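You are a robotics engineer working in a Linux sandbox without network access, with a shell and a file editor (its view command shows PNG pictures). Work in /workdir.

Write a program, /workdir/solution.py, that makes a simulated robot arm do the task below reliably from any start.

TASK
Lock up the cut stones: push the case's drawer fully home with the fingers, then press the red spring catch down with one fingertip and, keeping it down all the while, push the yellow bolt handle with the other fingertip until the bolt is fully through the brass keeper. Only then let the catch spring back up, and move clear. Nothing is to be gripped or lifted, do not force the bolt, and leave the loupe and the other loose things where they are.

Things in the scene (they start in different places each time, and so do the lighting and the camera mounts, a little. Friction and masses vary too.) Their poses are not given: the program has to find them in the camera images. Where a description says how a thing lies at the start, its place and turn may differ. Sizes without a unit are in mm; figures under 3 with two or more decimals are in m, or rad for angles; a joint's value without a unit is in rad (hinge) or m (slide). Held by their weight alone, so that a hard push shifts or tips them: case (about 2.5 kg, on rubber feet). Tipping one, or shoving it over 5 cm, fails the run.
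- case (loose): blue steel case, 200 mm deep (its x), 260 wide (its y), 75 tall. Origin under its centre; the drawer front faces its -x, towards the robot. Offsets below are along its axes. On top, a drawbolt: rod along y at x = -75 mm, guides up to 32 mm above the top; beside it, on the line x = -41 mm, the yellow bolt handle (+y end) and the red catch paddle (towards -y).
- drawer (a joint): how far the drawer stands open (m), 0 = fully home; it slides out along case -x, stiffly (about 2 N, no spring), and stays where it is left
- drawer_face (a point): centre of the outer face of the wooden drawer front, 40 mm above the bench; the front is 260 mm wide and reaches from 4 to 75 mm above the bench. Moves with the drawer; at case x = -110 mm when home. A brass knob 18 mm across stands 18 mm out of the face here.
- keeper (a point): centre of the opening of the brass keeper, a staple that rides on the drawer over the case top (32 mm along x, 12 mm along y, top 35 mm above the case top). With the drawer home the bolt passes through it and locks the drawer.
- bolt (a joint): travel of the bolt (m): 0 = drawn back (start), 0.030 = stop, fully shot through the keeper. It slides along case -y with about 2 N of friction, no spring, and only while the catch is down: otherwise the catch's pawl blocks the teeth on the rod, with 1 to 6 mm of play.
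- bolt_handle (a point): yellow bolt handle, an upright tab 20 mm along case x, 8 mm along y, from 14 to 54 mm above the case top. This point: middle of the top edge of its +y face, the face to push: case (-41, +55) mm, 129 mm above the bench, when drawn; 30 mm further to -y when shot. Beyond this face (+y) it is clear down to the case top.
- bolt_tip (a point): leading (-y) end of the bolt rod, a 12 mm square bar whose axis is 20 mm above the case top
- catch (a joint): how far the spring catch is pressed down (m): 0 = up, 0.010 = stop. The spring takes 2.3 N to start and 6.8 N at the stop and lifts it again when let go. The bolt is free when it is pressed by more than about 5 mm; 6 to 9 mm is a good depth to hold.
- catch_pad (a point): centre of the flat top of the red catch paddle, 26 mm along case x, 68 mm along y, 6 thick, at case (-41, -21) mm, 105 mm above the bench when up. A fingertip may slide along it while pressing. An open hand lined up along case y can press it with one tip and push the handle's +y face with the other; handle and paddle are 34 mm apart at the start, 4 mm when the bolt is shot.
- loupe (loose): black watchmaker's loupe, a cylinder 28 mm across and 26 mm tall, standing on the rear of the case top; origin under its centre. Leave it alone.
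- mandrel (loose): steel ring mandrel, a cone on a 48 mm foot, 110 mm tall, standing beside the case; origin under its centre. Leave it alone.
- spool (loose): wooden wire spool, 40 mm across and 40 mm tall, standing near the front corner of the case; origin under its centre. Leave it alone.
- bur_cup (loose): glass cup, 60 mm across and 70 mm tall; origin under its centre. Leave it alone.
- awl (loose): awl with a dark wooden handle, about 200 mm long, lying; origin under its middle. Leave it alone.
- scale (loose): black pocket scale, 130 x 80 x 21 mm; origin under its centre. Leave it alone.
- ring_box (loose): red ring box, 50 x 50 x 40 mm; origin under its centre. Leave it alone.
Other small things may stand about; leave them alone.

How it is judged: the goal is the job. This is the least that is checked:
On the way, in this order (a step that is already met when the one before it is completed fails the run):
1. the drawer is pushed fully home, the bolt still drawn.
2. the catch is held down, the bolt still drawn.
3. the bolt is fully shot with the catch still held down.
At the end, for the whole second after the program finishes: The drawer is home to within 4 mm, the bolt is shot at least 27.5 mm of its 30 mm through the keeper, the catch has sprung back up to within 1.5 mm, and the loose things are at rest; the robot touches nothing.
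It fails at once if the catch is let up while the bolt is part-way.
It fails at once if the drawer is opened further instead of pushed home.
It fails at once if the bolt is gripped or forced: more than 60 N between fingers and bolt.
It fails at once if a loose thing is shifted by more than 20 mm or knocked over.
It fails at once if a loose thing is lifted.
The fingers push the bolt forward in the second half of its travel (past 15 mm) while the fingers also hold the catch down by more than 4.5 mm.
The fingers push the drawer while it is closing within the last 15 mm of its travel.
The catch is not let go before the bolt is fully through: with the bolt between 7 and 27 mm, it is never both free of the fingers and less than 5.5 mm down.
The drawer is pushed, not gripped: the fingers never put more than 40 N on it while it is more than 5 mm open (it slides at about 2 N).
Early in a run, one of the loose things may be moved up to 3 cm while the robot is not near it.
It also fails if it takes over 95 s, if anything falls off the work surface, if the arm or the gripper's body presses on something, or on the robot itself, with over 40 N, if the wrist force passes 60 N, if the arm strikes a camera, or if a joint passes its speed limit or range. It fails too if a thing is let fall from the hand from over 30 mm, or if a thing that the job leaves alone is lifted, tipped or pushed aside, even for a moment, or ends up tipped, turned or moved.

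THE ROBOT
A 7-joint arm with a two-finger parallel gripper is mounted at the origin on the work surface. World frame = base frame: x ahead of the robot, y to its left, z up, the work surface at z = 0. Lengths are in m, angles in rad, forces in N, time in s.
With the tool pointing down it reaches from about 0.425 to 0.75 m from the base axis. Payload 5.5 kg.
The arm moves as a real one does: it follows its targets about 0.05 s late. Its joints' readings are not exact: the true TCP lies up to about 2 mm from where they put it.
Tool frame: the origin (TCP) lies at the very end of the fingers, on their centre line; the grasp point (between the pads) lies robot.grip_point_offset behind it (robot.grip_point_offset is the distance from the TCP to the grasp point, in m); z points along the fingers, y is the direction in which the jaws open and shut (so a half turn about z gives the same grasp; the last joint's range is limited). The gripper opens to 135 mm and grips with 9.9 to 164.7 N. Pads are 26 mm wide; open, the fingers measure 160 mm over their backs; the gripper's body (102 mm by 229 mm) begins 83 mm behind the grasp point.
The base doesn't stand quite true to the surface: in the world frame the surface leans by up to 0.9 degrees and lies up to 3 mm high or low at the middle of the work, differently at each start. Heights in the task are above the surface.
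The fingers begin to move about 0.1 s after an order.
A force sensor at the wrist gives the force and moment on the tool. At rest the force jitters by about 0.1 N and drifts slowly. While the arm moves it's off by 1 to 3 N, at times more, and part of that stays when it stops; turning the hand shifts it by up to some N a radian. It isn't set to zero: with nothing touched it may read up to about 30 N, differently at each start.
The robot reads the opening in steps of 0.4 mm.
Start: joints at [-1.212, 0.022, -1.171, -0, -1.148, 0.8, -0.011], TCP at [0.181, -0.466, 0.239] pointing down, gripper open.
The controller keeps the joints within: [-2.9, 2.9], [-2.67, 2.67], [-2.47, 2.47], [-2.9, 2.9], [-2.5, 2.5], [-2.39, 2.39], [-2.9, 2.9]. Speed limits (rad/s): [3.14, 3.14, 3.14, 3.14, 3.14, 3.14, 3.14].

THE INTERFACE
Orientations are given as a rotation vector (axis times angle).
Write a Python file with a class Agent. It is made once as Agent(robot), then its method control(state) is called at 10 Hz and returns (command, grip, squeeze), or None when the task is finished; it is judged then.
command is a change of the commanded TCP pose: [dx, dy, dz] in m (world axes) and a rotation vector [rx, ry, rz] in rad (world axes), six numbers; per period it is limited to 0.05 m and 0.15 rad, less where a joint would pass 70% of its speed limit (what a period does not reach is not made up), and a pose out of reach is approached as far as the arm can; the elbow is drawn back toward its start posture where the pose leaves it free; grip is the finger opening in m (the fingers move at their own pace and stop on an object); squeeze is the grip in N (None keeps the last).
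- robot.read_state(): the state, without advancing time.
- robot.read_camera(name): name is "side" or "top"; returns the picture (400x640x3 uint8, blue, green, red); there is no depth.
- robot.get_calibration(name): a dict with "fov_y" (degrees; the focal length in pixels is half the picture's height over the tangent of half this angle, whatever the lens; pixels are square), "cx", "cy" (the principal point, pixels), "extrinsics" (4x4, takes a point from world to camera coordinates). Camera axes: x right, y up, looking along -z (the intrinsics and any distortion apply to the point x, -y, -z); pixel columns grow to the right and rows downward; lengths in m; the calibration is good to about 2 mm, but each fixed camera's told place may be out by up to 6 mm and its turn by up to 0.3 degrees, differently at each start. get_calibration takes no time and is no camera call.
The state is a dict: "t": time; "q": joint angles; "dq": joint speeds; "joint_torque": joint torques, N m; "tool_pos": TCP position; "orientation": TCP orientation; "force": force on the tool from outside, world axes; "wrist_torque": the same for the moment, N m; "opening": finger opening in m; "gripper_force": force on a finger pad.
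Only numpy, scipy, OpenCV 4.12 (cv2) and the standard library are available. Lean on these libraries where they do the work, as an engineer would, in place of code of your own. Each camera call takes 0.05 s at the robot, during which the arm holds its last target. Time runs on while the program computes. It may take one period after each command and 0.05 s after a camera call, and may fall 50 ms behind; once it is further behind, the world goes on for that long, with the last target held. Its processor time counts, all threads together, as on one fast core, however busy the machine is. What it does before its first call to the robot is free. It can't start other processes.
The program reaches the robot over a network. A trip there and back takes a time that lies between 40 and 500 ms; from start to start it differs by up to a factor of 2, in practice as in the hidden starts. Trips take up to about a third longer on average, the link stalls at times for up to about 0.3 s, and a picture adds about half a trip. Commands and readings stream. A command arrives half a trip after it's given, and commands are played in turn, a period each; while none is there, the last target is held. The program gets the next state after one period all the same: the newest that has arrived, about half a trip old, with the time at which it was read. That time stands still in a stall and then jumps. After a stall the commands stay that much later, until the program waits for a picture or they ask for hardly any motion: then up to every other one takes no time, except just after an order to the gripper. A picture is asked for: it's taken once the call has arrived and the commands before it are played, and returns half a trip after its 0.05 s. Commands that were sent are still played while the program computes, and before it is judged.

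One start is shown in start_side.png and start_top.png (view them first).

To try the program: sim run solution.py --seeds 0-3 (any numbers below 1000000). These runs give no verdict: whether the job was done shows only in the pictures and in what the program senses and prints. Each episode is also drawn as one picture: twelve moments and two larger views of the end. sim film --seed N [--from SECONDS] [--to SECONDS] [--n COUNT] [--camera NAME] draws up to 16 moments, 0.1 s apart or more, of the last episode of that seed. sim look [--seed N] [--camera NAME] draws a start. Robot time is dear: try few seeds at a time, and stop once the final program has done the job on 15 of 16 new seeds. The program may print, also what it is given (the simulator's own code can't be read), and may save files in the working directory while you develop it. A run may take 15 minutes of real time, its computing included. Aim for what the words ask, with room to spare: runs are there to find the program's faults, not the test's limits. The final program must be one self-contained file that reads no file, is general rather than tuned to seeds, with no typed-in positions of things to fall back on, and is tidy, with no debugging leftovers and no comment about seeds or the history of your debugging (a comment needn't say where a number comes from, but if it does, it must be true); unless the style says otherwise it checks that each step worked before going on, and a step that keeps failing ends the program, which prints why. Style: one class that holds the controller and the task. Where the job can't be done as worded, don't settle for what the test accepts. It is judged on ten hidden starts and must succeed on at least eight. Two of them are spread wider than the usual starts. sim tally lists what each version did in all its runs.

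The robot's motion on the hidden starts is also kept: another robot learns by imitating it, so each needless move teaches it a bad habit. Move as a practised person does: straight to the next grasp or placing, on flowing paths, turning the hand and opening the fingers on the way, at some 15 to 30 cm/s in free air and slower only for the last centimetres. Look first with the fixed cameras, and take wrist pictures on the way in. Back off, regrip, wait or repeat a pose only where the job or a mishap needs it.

View /workdir/start_side.png

View /workdir/start_top.png

```bash
cd /workdir; ls -la; sim --help; sim run --help; sim look --help; sim film --help; nproc; python3 -V
```

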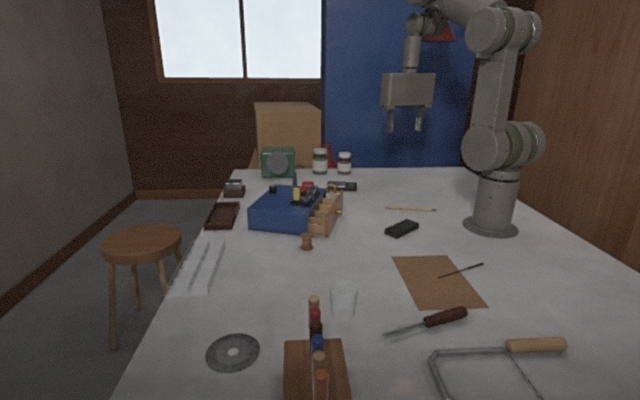

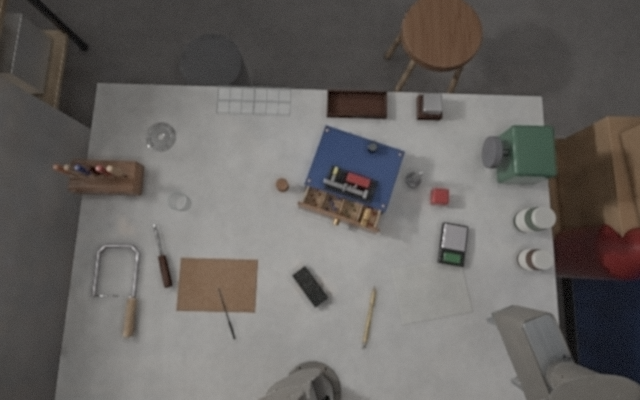

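```text
total 644
drwxr-xr-x  3 agent agent   4096 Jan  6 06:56 .
drwxr-xr-x 23 root  root    4096 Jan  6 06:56 ..
drwxr-xr-x  2 agent agent   4096 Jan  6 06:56 pics
-rw-r--r--  1 agent agent 336685 Jan  1  1970 start_side.png
-rw-r--r--  1 agent agent 307127 Jan  1  1970 start_top.png
usage: sim [-h] {run,look,film,tally} ...

positional arguments:
  {run,look,film,tally}

options:
  -h, --help            show this help message and exit
usage: sim run [-h] [--seeds SEEDS] [--film] program

positional arguments:
  program

options:
  -h, --help     show this help message and exit
  --seeds SEEDS
  --film
usage: sim look [-h] [--seed SEED] [--camera CAMERA]

options:
  -h, --help       show this help message and exit
  --seed SEED
  --camera CAMERA
usage: sim film [-h] [--seed SEED] [--from START] [--to STOP] [--n N]
                [--camera CAMERA]

options:
  -h, --help       show this help message and exit
  --seed SEED
  --from START
  --to STOP
  --n N
  --camera CAMERA
4
Python 3.13.15
```

```bash
cd /workdir; mkdir -p data; cat > grab.py <<'E'
import numpy as np, cv2, pickle, time
class Agent:
    def __init__(s, robot):
        s.r=robot
    def control(s, st):
        d={'st':st}
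        for n in('top','side'):
            d[n]=[s.r.read_camera(n) for _ in range(2)]
            d[n+'_cal']=s.r.get_calibration(n)
        print(st); print(d['top_cal'],d['side_cal']); print(s.r.grip_point_offset, [a for a in dir(s.r) if a[0]!='_'], s.r.read_state()['t'])
        pickle.dump(d,open('data/g_%d.pkl'%(time.time()*1000),'wb'))
        return None
E
sim run grab.py --seeds 0-1; ls data pics
python3 -c "
import cv2,numpy as np
a=cv2.imread('start_top.png')[110:250,270:440];b=cv2.imread('start_side.png')[150:260,220:390]
cv2.imwrite('z.png',np.vstack([cv2.resize(x,None,fx=6,fy=6,interpolation=cv2.INTER_CUBIC) for x in(a,b)]))"
```

View /workdir/z.png

```text
seed 0: ran (4.48 s)
  peaks (forces smoothed over 0.04 s; joint_speed as a share of its limit): {'wrist_N': 0.04, 'joint_speed': 0.0}
  printed:
    {'t': 0.0, 'q': array([-1.21240054e+00,  2.29754554e-02, -1.17156341e+00,  7.55565959e-05,
           -1.14815400e+00,  8.00197943e-01, -1.13951000e-02]), 'dq': array([-9.15507559e-04, -3.46723915e-04, -9.18644224e-04, -2.19408506e-04,
            9.37948530e-04,  1.65196900e-03,  8.91822485e-05]), 'joint_torque': array([ -0.2061619 , -40.00463192,  47.14232163,  -2.22017096,
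             4.15271853,  -0.05737962,   0.0588025 ]), 'tool_pos': array([ 0.18061343, -0.46585426,  0.23796722]), 'orientation': array([-1.77456610e+00, -2.59115726e+00, -1.26124509e-03]), 'force': array([  4.12233869,   7.68318357, -12.85402537]), 'wrist_torque': array([ 0.27062744, -0.26511496, -0.07295303]), 'gripper_force': 0.0, 'opening': 0.135343}
    {'fov_y': 53.98654210965341, 'cx': 325.7014904100531, 'cy': 194.8525138444644, 'extrinsics': array([[-0.00729584, -0.99995172, -0.00658193, -0.01809209],
           [ 0.98290067, -0.00838221,  0.18394568, -0.58062949],
           [-0.18399197, -0.00512734,  0.98291437, -1.13824205],
           [ 0.        ,  0.        ,  0.        ,  1.        ]])} {'fov_y': 57.27286913348714, 'cx': 318.50202378719456, 'cy': 199.60342122021265, 'extrinsics': array([[-0.99850228,  0.05090788,  0.02003956,  0.57243845],
           [ 0.00197641, -0.33248291,  0.94310721, -0.10265713],
           [ 0.0546744 ,  0.9417343 ,  0.33188433, -1.19255599],
           [ 0.        ,  0.        ,  0.        ,  1.        ]])}
    0.0115 ['IKError', 'get_calibration', 'grip_point_offset', 'read_camera', 'read_state'] 2.925
seed 1: ran (3.18 s)
  peaks (forces smoothed over 0.04 s; joint_speed as a share of its limit): {'wrist_N': 0.04, 'joint_speed': 0.0}
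  printed:
    {'t': 0.0, 'q': array([-1.21240591e+00,  2.29789903e-02, -1.17156796e+00,  6.60619833e-05,
           -1.14815074e+00,  8.00204332e-01, -1.14013111e-02]), 'dq': array([-0.00087061, -0.00016183,  0.00099932,  0.00092361,  0.00070338,
            0.00089826,  0.00038853]), 'joint_torque': array([ 4.30237280e-01, -4.01653652e+01,  4.71937767e+01, -1.95787714e+00,
            4.16907333e+00, -1.20823530e-02,  5.75354996e-02]), 'tool_pos': array([ 0.18060541, -0.46585431,  0.23796367]), 'orientation': array([-1.77456148e+00, -2.59114316e+00, -1.26001563e-03]), 'force': array([ 1.07786069, -7.49568516, -3.31920024]), 'wrist_torque': array([-0.09114551, -0.01489693, -0.00742133]), 'gripper_force': 0.0, 'opening': 0.135343}
    {'fov_y': 53.98654210965341, 'cx': 325.7014904100531, 'cy': 194.8525138444644, 'extrinsics': array([[-1.98669834e-02, -9.99796430e-01, -3.52149407e-03,
             4.55270428e-03],
           [ 9.83427301e-01, -2.01763325e-02,  1.80176744e-01,
            -5.77563174e-01],
           [-1.80211116e-01,  1.16434981e-04,  9.83627948e-01,
            -1.16136787e+00],
           [ 0.00000000e+00,  0.00000000e+00,  0.00000000e+00,
             1.00000000e+00]])} {'fov_y': 57.27286913348714, 'cx': 318.50202378719456, 'cy': 199.60342122021265, 'extrinsics': array([[-0.99755463,  0.06934231, -0.0087408 ,  0.57028624],
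           [-0.03120726, -0.33002025,  0.94345786, -0.07874898],
           [ 0.0625369 ,  0.94142354,  0.33137722, -1.21522066],
           [ 0.        ,  0.        ,  0.        ,  1.        ]])}
    0.0115 ['IKError', 'get_calibration', 'grip_point_offset', 'read_camera', 'read_state'] 1.75
2 run
data:
g_1799218642067.pkl
g_1799218642624.pkl

pics:
```

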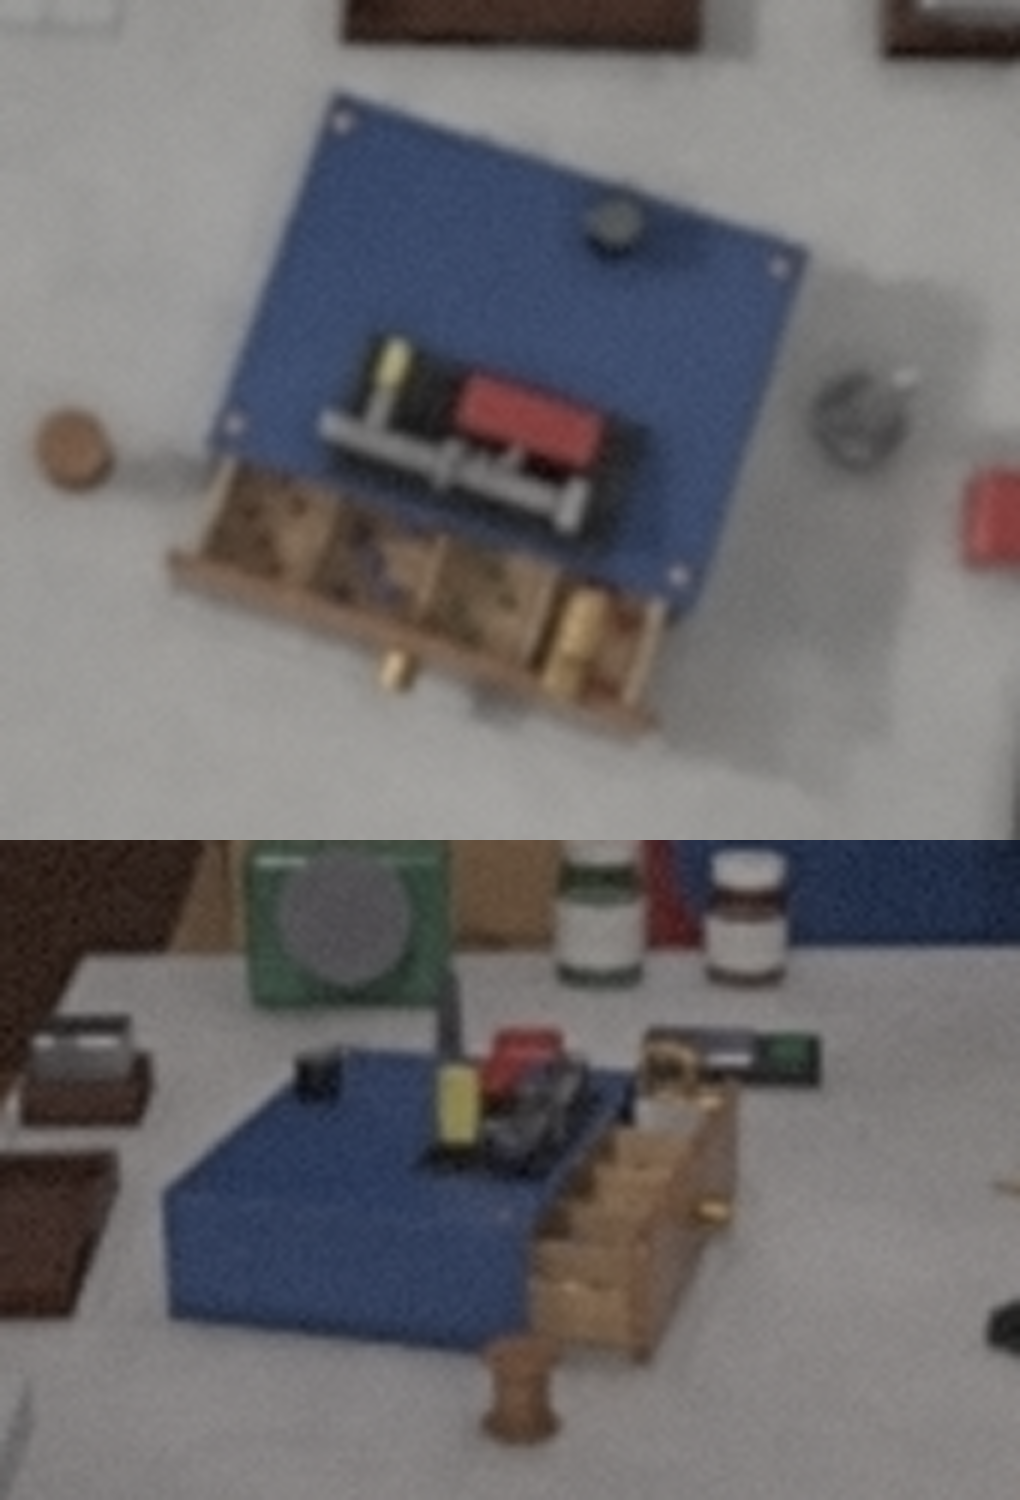

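```bash
cd /workdir; sim look --seed 2; sim look --seed 2 --camera side; ls pics; sim run grab.py --seeds 2-11 | grep seed; sim tally
cat > mont.py <<'E'
import pickle,glob,cv2,numpy as np
fs=sorted(glob.glob('data/g_*.pkl'))
ims=[cv2.resize(pickle.load(open(f,'rb'))['top'][0][70:330,200:480],None,fx=1.6,fy=1.6,interpolation=cv2.INTER_CUBIC) for f in fs]
cv2.imwrite('z.png',np.vstack([np.hstack(ims[i:i+4]) for i in range(0,12,4)]))
ims=[cv2.resize(pickle.load(open(f,'rb'))['side'][0][130:290,200:424],None,fx=2,fy=2,interpolation=cv2.INTER_CUBIC) for f in fs]
cv2.imwrite('z2.png',np.vstack([np.hstack(ims[i:i+4]) for i in range(0,12,4)]))
E
python3 mont.py
```

View /workdir/z.png

View /workdir/z2.png

```text
picture: /workdir/pics/look_1.png
picture: /workdir/pics/look_2.png
look_1.png
look_2.png
seed 2: ran (4.48 s)
seed 3: ran (4.19 s)
seed 4: ran (3.55 s)
seed 5: ran (3.11 s)
seed 6: ran (3.06 s)
seed 7: ran (4.28 s)
seed 8: ran (4.04 s)
seed 9: ran (3.73 s)
seed 10: ran (3.83 s)
seed 11: ran (3.53 s)
version 1, grab.py: 12 runs, on seeds 0-11; peak wrist force 0 N, highest fall 0 mm, largest shift of a thing to be left alone 0 mm
The program as it stands hasn't run.
```

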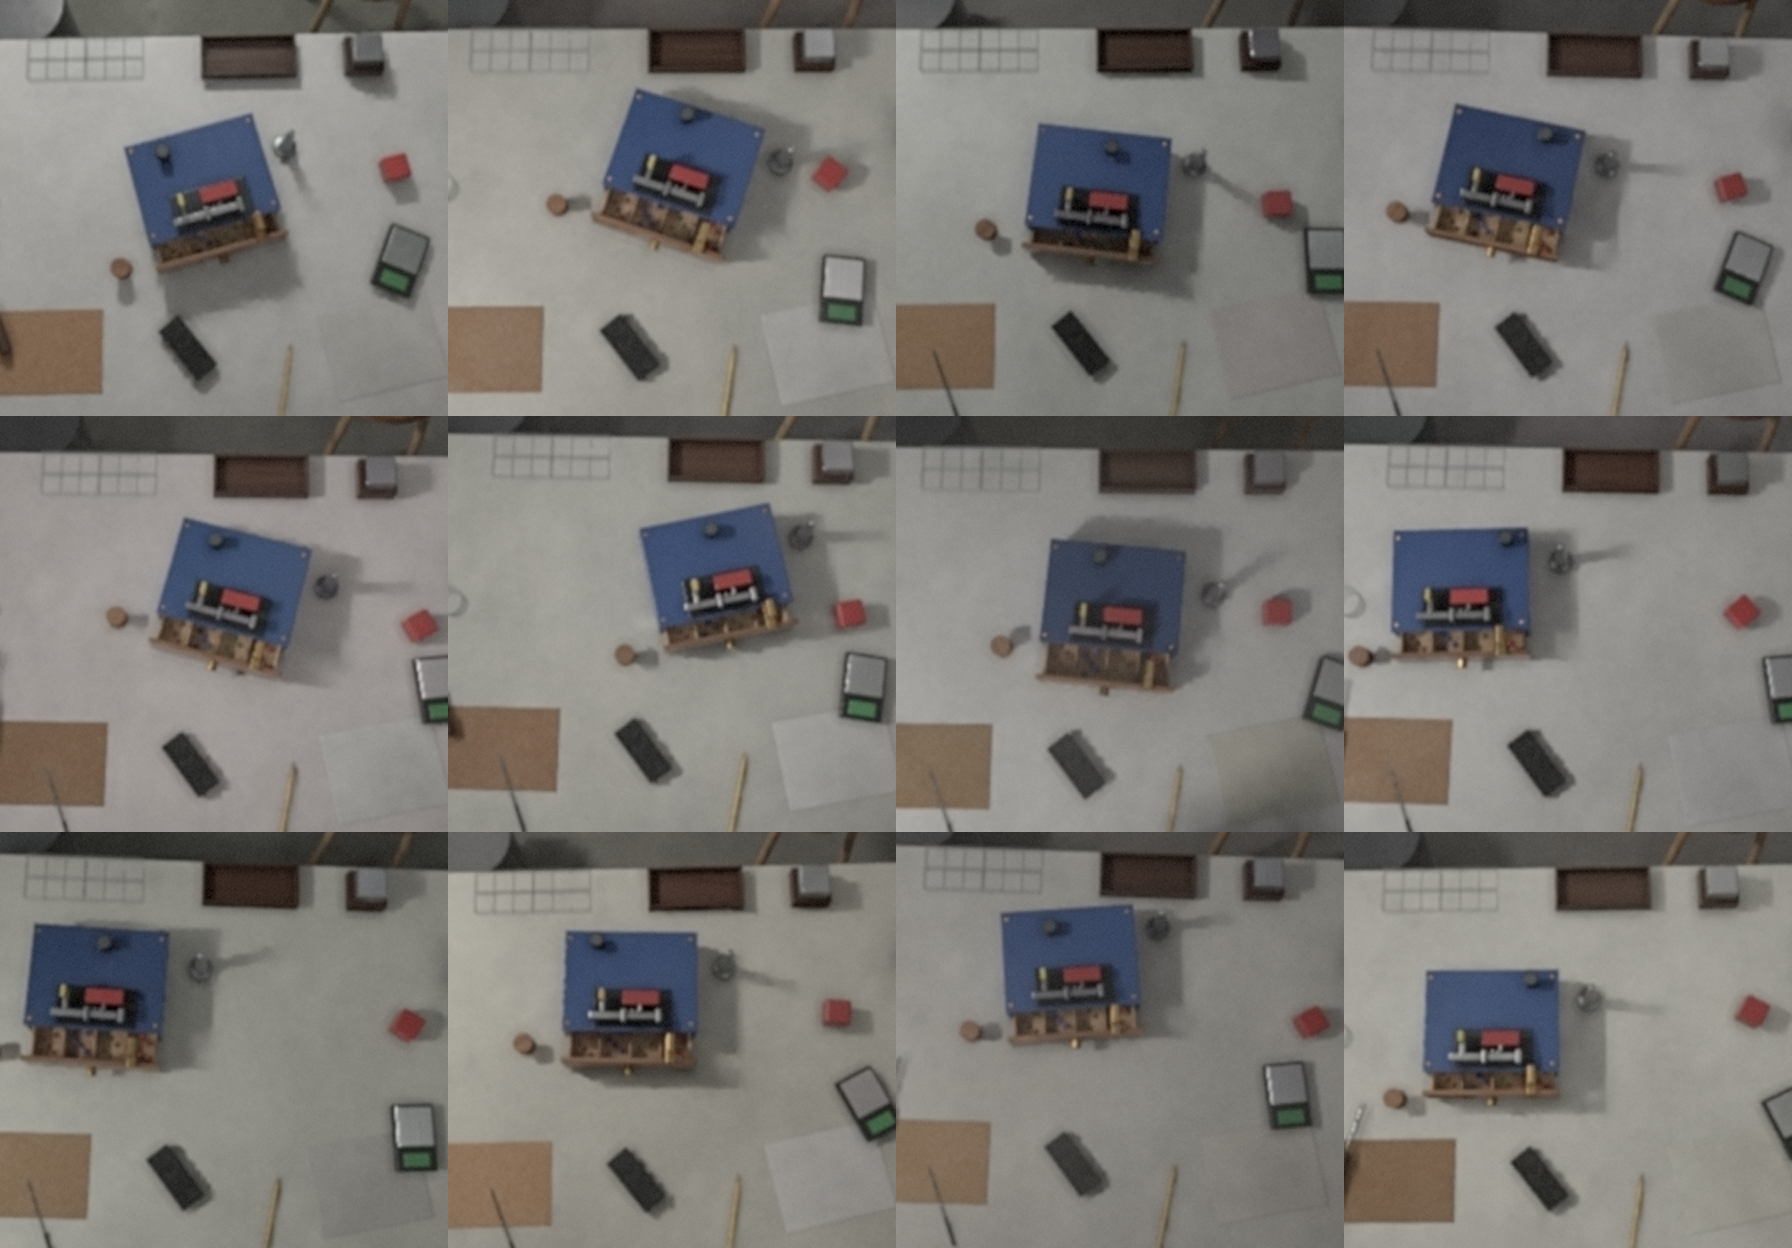

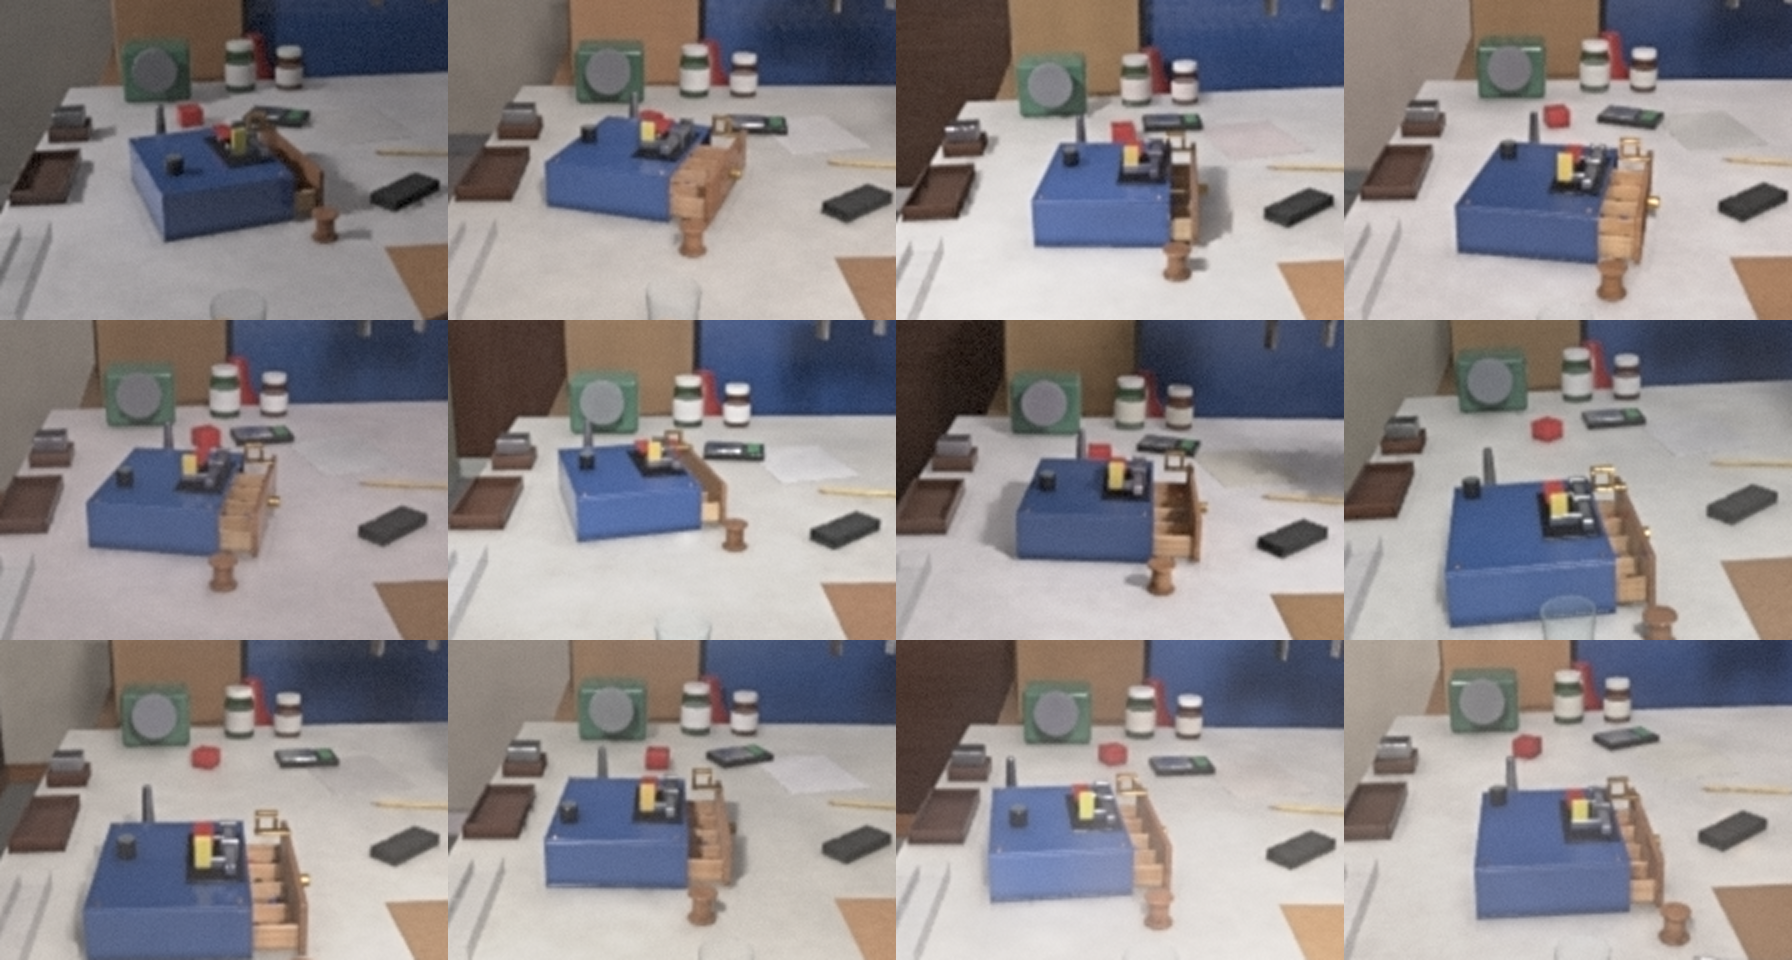

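```bash
cd /workdir; cat > rect.py <<'E'
import pickle,glob,cv2,numpy as np
from scipy.spatial.transform import Rotation as R
def proj(cal,P):
    E=cal['extrinsics'];c=P@E[:3,:3].T+E[:3,3];f=200/np.tan(np.radians(cal['fov_y'])/2)
    return np.stack([cal['cx']+f*c[...,0]/-c[...,2],cal['cy']-f*c[...,1]/-c[...,2]],-1)
fs=sorted(glob.glob('data/g_*.pkl'));out=[]
for fn in fs:
    d=pickle.load(open(fn,'rb'));cal=d['top_cal']
    E=cal['extrinsics'];print((-E[:3,:3].T@E[:3,3]).round(3),end=' ');E=d['side_cal']['extrinsics'];print((-E[:3,:3].T@E[:3,3]).round(3),end=' ')
    X,Y=np.meshgrid(np.arange(.25,.95,.002),np.arange(-.5,.5,.002),indexing='ij')
    uv=proj(cal,np.stack([X,Y,0*X+.075],-1)).astype('f4')
    im=cv2.remap(d['top'][0],uv[...,0],uv[...,1],cv2.INTER_LINEAR).astype('f4')
    b=(im[...,0]-im[...,2])/(im.sum(-1)+20)
    m=(b>.1).astype('u1');cs,_=cv2.findContours(m,0,1);c=max(cs,key=cv2.contourArea);r=cv2.minAreaRect(c)
    print(round(.25+r[0][1]*.002,3),round(-.5+r[0][0]*.002,3),np.round(np.array(r[1])*2),round(r[2],1))
    t=d['top'][0].astype('f4');s=d['side'][0].astype('f4')
    g=lambda t:np.clip(128+400*(t[...,0]-t[...,2])/(t.sum(-1)+20),0,255).astype('u1')
    out.append(cv2.resize(np.vstack([g(t)[100:260,240:440],g(s)[160:280,210:410]]),None,fx=2.2,fy=2.2))
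cv2.imwrite('z.png',np.vstack([np.hstack(out[i:i+4]) for i in range(0,8,4)]))
E
python3 rect.py
```

View /workdir/z.png

```text
[ 0.359 -0.007  1.246] [0.642 1.079 0.482] 0.617 -0.008 [189. 251.] 75.7
[ 0.361 -0.029  1.225] [0.637 1.06  0.481] 0.661 -0.089 [256. 195.] 18.6
[ 0.354 -0.012  1.234] [0.62  1.068 0.502] 0.601 -0.024 [254. 196.] 7.7
[ 0.351 -0.004  1.248] [0.631 1.077 0.517] 0.647 0.049 [255. 192.] 11.0
[ 0.355 -0.018  1.252] [0.656 1.052 0.498] 0.648 -0.065 [253. 191.] 14.0
[ 0.349 -0.013  1.245] [0.609 1.086 0.473] 0.658 -0.119 [194. 254.] 76.8
[ 0.394 -0.025  1.242] [0.642 1.063 0.487] 0.622 -0.054 [248. 183.] 4.3
[ 0.331 -0.032  1.228] [0.615 1.053 0.505] 0.641 0.166 [193. 257.] 87.2
[0.382 0.002 1.24 ] [0.654 1.066 0.506] 0.675 0.171 [254. 192.] 1.8
[ 0.366 -0.002  1.25 ] [0.655 1.083 0.485] 0.687 0.019 [252. 192.] 2.0
[ 0.393 -0.025  1.257] [0.659 1.08  0.515] 0.699 0.03 [190. 252.] 84.6
[ 0.343 -0.01   1.251] [0.641 1.064 0.505] 0.595 0.103 [251. 188.] 0.6
```

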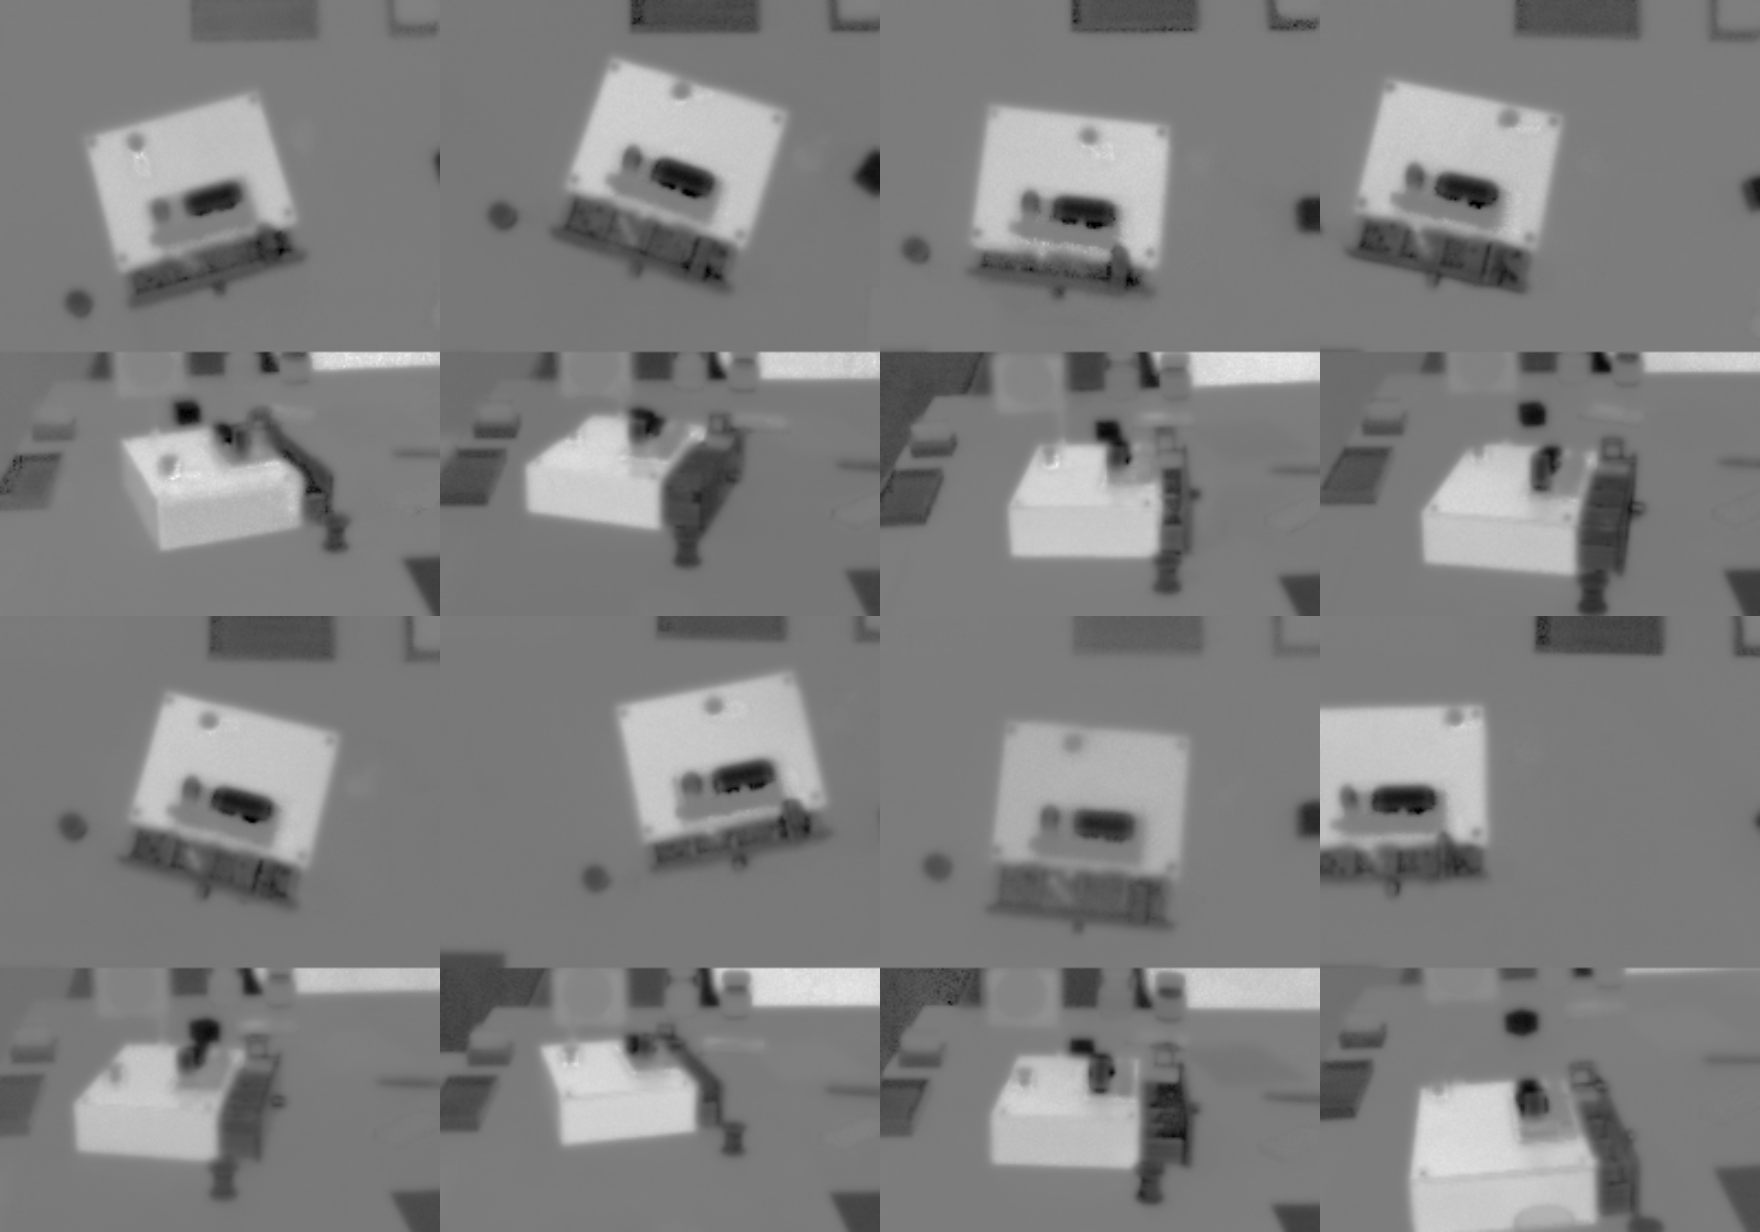

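```bash
cd /workdir; cat > fit.py <<'E'
import pickle,glob,cv2,numpy as np
from scipy.optimize import least_squares
from scipy.ndimage import map_coordinates
def proj(cal,P,k=0):
    E=cal['extrinsics'];c=P@E[:3,:3].T+E[:3,3];f=200/np.tan(np.radians(cal['fov_y'])/2)
    n=np.stack([c[...,0],-c[...,1]],-1)/-c[...,2:]
    n=n*(1+k*(n**2).sum(-1,keepdims=True))
    return n*f+[cal['cx'],cal['cy']]
def W(p,P):
    c,s=np.cos(p[2]),np.sin(p[2]);return P@np.array([[c,s,0],[-s,c,0],[0,0,1]])+[p[0],p[1],0]
def edges(cal,p,z0=.004):
    E=cal['extrinsics'];eye=-E[:3,:3].T@E[:3,3]
    e=W([0,0,-p[2]],eye-[p[0],p[1],0]);lo=np.array([-.1,-.13,z0]);hi=np.array([.1,.13,.075]);B=np.array([lo,hi])
    vis=np.array([e<lo,e>hi]);out=[]
    for ax in range(3):
        i,j=[a for a in range(3) if a!=ax]
        for si in(0,1):
            for sj in(0,1):
                if vis[si,i]==vis[sj,j]:continue
                if ax==1 and si==0: continue
                n=int((hi[ax]-lo[ax])/.008);P=np.zeros((n,3));P[:,ax]=np.linspace(lo[ax]+.012,hi[ax]-.012,n);P[:,i]=B[si,i];P[:,j]=B[sj,j]
                out.append((P,np.tile(np.eye(3)[ax],(n,1))))
    return np.vstack([o[0] for o in out]),np.vstack([o[1] for o in out])
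def meas(img,cal,p,k):
    P,T=edges(cal,p);uv=proj(cal,W(p,P),k);t=proj(cal,W(p,P+.001*T),k)-uv;n=t[:,::-1]*[1,-1];n/=np.linalg.norm(n,axis=1)[:,None]
    n*=np.sign(((uv-proj(cal,W(p,np.array([0,0,.04])),k))*n).sum(1))[:,None]
    s=np.arange(-4,4.01,.25);q=uv[:,None]+s[:,None]*n[:,None]
    v=map_coordinates(img,[q[...,1],q[...,0]],order=1)
    a=v[:,:5].mean(1);b=v[:,-5:].mean(1);ok=a-b>15
    off=(((v-b[:,None])/(a-b+1e-6)[:,None]).mean(1)-.5)*8.25
    return P[ok],(uv+off[:,None]*n)[ok],n[ok]
def init(d):
    X,Y=np.meshgrid(np.arange(.25,.95,.002),np.arange(-.5,.5,.002),indexing='ij')
    uv=proj(d['top_cal'],np.stack([X,Y,0*X+.075],-1)).astype('f4')
    im=cv2.remap(d['top'][0],uv[...,0],uv[...,1],cv2.INTER_LINEAR).astype('f4')
    b=(im[...,0]-im[...,2])/(im.sum(-1)+20)
    cs,_=cv2.findContours((b>.08).astype('u1'),0,1);r=cv2.minAreaRect(max(cs,key=cv2.contourArea))
    a=r[2] if r[1][0]>r[1][1] else r[2]-90
    return np.array([.25+r[0][1]*.002,-.5+r[0][0]*.002,-np.radians(a)])
if __name__=='__main__':
  for fn in sorted(glob.glob('data/g_*.pkl')):
    d=pickle.load(open(fn,'rb'));p0=init(d);o=[]
    for name in('top','side'):
      for im in d[name][:2]:
        cal=d[name+'_cal'];f=im.astype('f4');img=f[...,0]-f[...,2];p=np.r_[p0,0]
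        for it in range(5):
            P,uv,n=meas(img,cal,p,0)
            r=least_squares(lambda p:((proj(cal,W(p,P))-uv)*n).sum(1)-p[3],p,loss='soft_l1',f_scale=.3);p=r.x
        o.append((p*[1000,1000,57.3,1]).round(1).tolist()+[round(float(np.median(abs(r.fun))),2)])
    print(*o)
    # curvature of the bench's far edge
    g=cv2.GaussianBlur(d['top'][0].astype('f4').mean(-1),(0,0),1);xs=np.arange(115,530);gy=np.gradient(g,axis=0)[75:110,xs];ys=gy.argmax(0)+75
    r=least_squares(lambda c:np.polyval(c,xs-325.7)-ys,[0,0,90],loss='cauchy',f_scale=.5);print('   k1~',r.x[0]*392**2/(r.x[2]-194.85))
E
python3 fit.py
```

```text
[618.5, -7.5, 14.6, 0.5, 0.12] [618.5, -7.5, 14.6, 0.5, 0.12] [621.5, -9.1, 14.2, 0.2, 0.13] [621.4, -9.2, 14.2, 0.2, 0.13]
   k1~ 0.002192245960370265
[661.2, -89.2, -19.0, 0.1, 0.09] [661.0, -89.1, -19.1, 0.1, 0.09] [656.1, -76.3, -18.4, 0.4, 0.11] [656.0, -76.5, -18.4, 0.4, 0.1]
   k1~ 0.017666376139159203
[603.6, -23.4, -7.6, 0.3, 0.1] [603.7, -23.4, -7.6, 0.3, 0.11] [605.2, -17.4, -6.8, 0.2, 0.11] [605.1, -17.4, -6.9, 0.2, 0.13]
   k1~ 0.005312266939308284
[646.6, 49.0, -10.9, 0.2, 0.1] [646.6, 49.0, -10.8, 0.2, 0.1] [647.2, 62.4, -10.6, 0.5, 0.12] [647.3, 62.6, -10.6, 0.5, 0.09]
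   k1~ 0.0039834686384500086
[648.4, -65.6, -14.4, 0.3, 0.07] [648.3, -65.6, -14.4, 0.3, 0.07] [655.2, -55.4, -12.4, 0.2, 0.12] [655.2, -55.4, -12.4, 0.1, 0.1]
   k1~ -0.019350118927310235
[659.4, -119.9, 13.0, 0.3, 0.11] [659.4, -119.8, 13.1, 0.3, 0.12] [647.2, -122.3, 8.6, -0.0, 0.24] [647.2, -122.1, 8.6, -0.0, 0.24]
   k1~ 0.001975356468437356
[620.5, -53.1, -4.8, 0.2, 0.03] [620.6, -53.2, -4.9, 0.2, 0.04] [620.5, -53.8, -4.6, -0.0, 0.09] [620.5, -53.6, -4.6, -0.0, 0.1]
   k1~ 0.0014211499268793734
[641.4, 167.8, 2.9, 0.3, 0.14] [641.5, 167.8, 2.9, 0.3, 0.14] [644.5, 163.0, 2.9, 0.0, 0.12] [644.5, 163.0, 2.9, 0.0, 0.11]
   k1~ 0.0008446655938885919
[675.6, 172.3, -2.1, 0.4, 0.1] [675.7, 172.3, -2.2, 0.4, 0.12] [670.3, 169.1, -2.1, -0.1, 0.09] [670.3, 169.2, -2.1, -0.1, 0.08]
   k1~ -0.00030253864423317157
[688.6, 19.6, -2.3, 0.3, 0.11] [688.7, 19.5, -2.3, 0.3, 0.12] [684.2, 49.5, -1.8, 0.5, 0.15] [684.3, 49.5, -1.7, 0.5, 0.15]
   k1~ 0.01299336673543114
[698.2, 30.8, 5.4, 0.2, 0.07] [698.2, 30.8, 5.4, 0.2, 0.07] [698.5, 44.9, 5.9, 0.3, 0.1] [698.6, 45.0, 5.9, 0.3, 0.09]
   k1~ 0.0008645717007652362
[596.0, 103.7, -0.0, 0.3, 0.13] [595.9, 103.7, -0.1, 0.3, 0.11] [608.4, 106.7, -0.1, 0.1, 0.09] [608.4, 106.6, -0.1, 0.1, 0.1]
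   k1~ 0.004403802716503875
```

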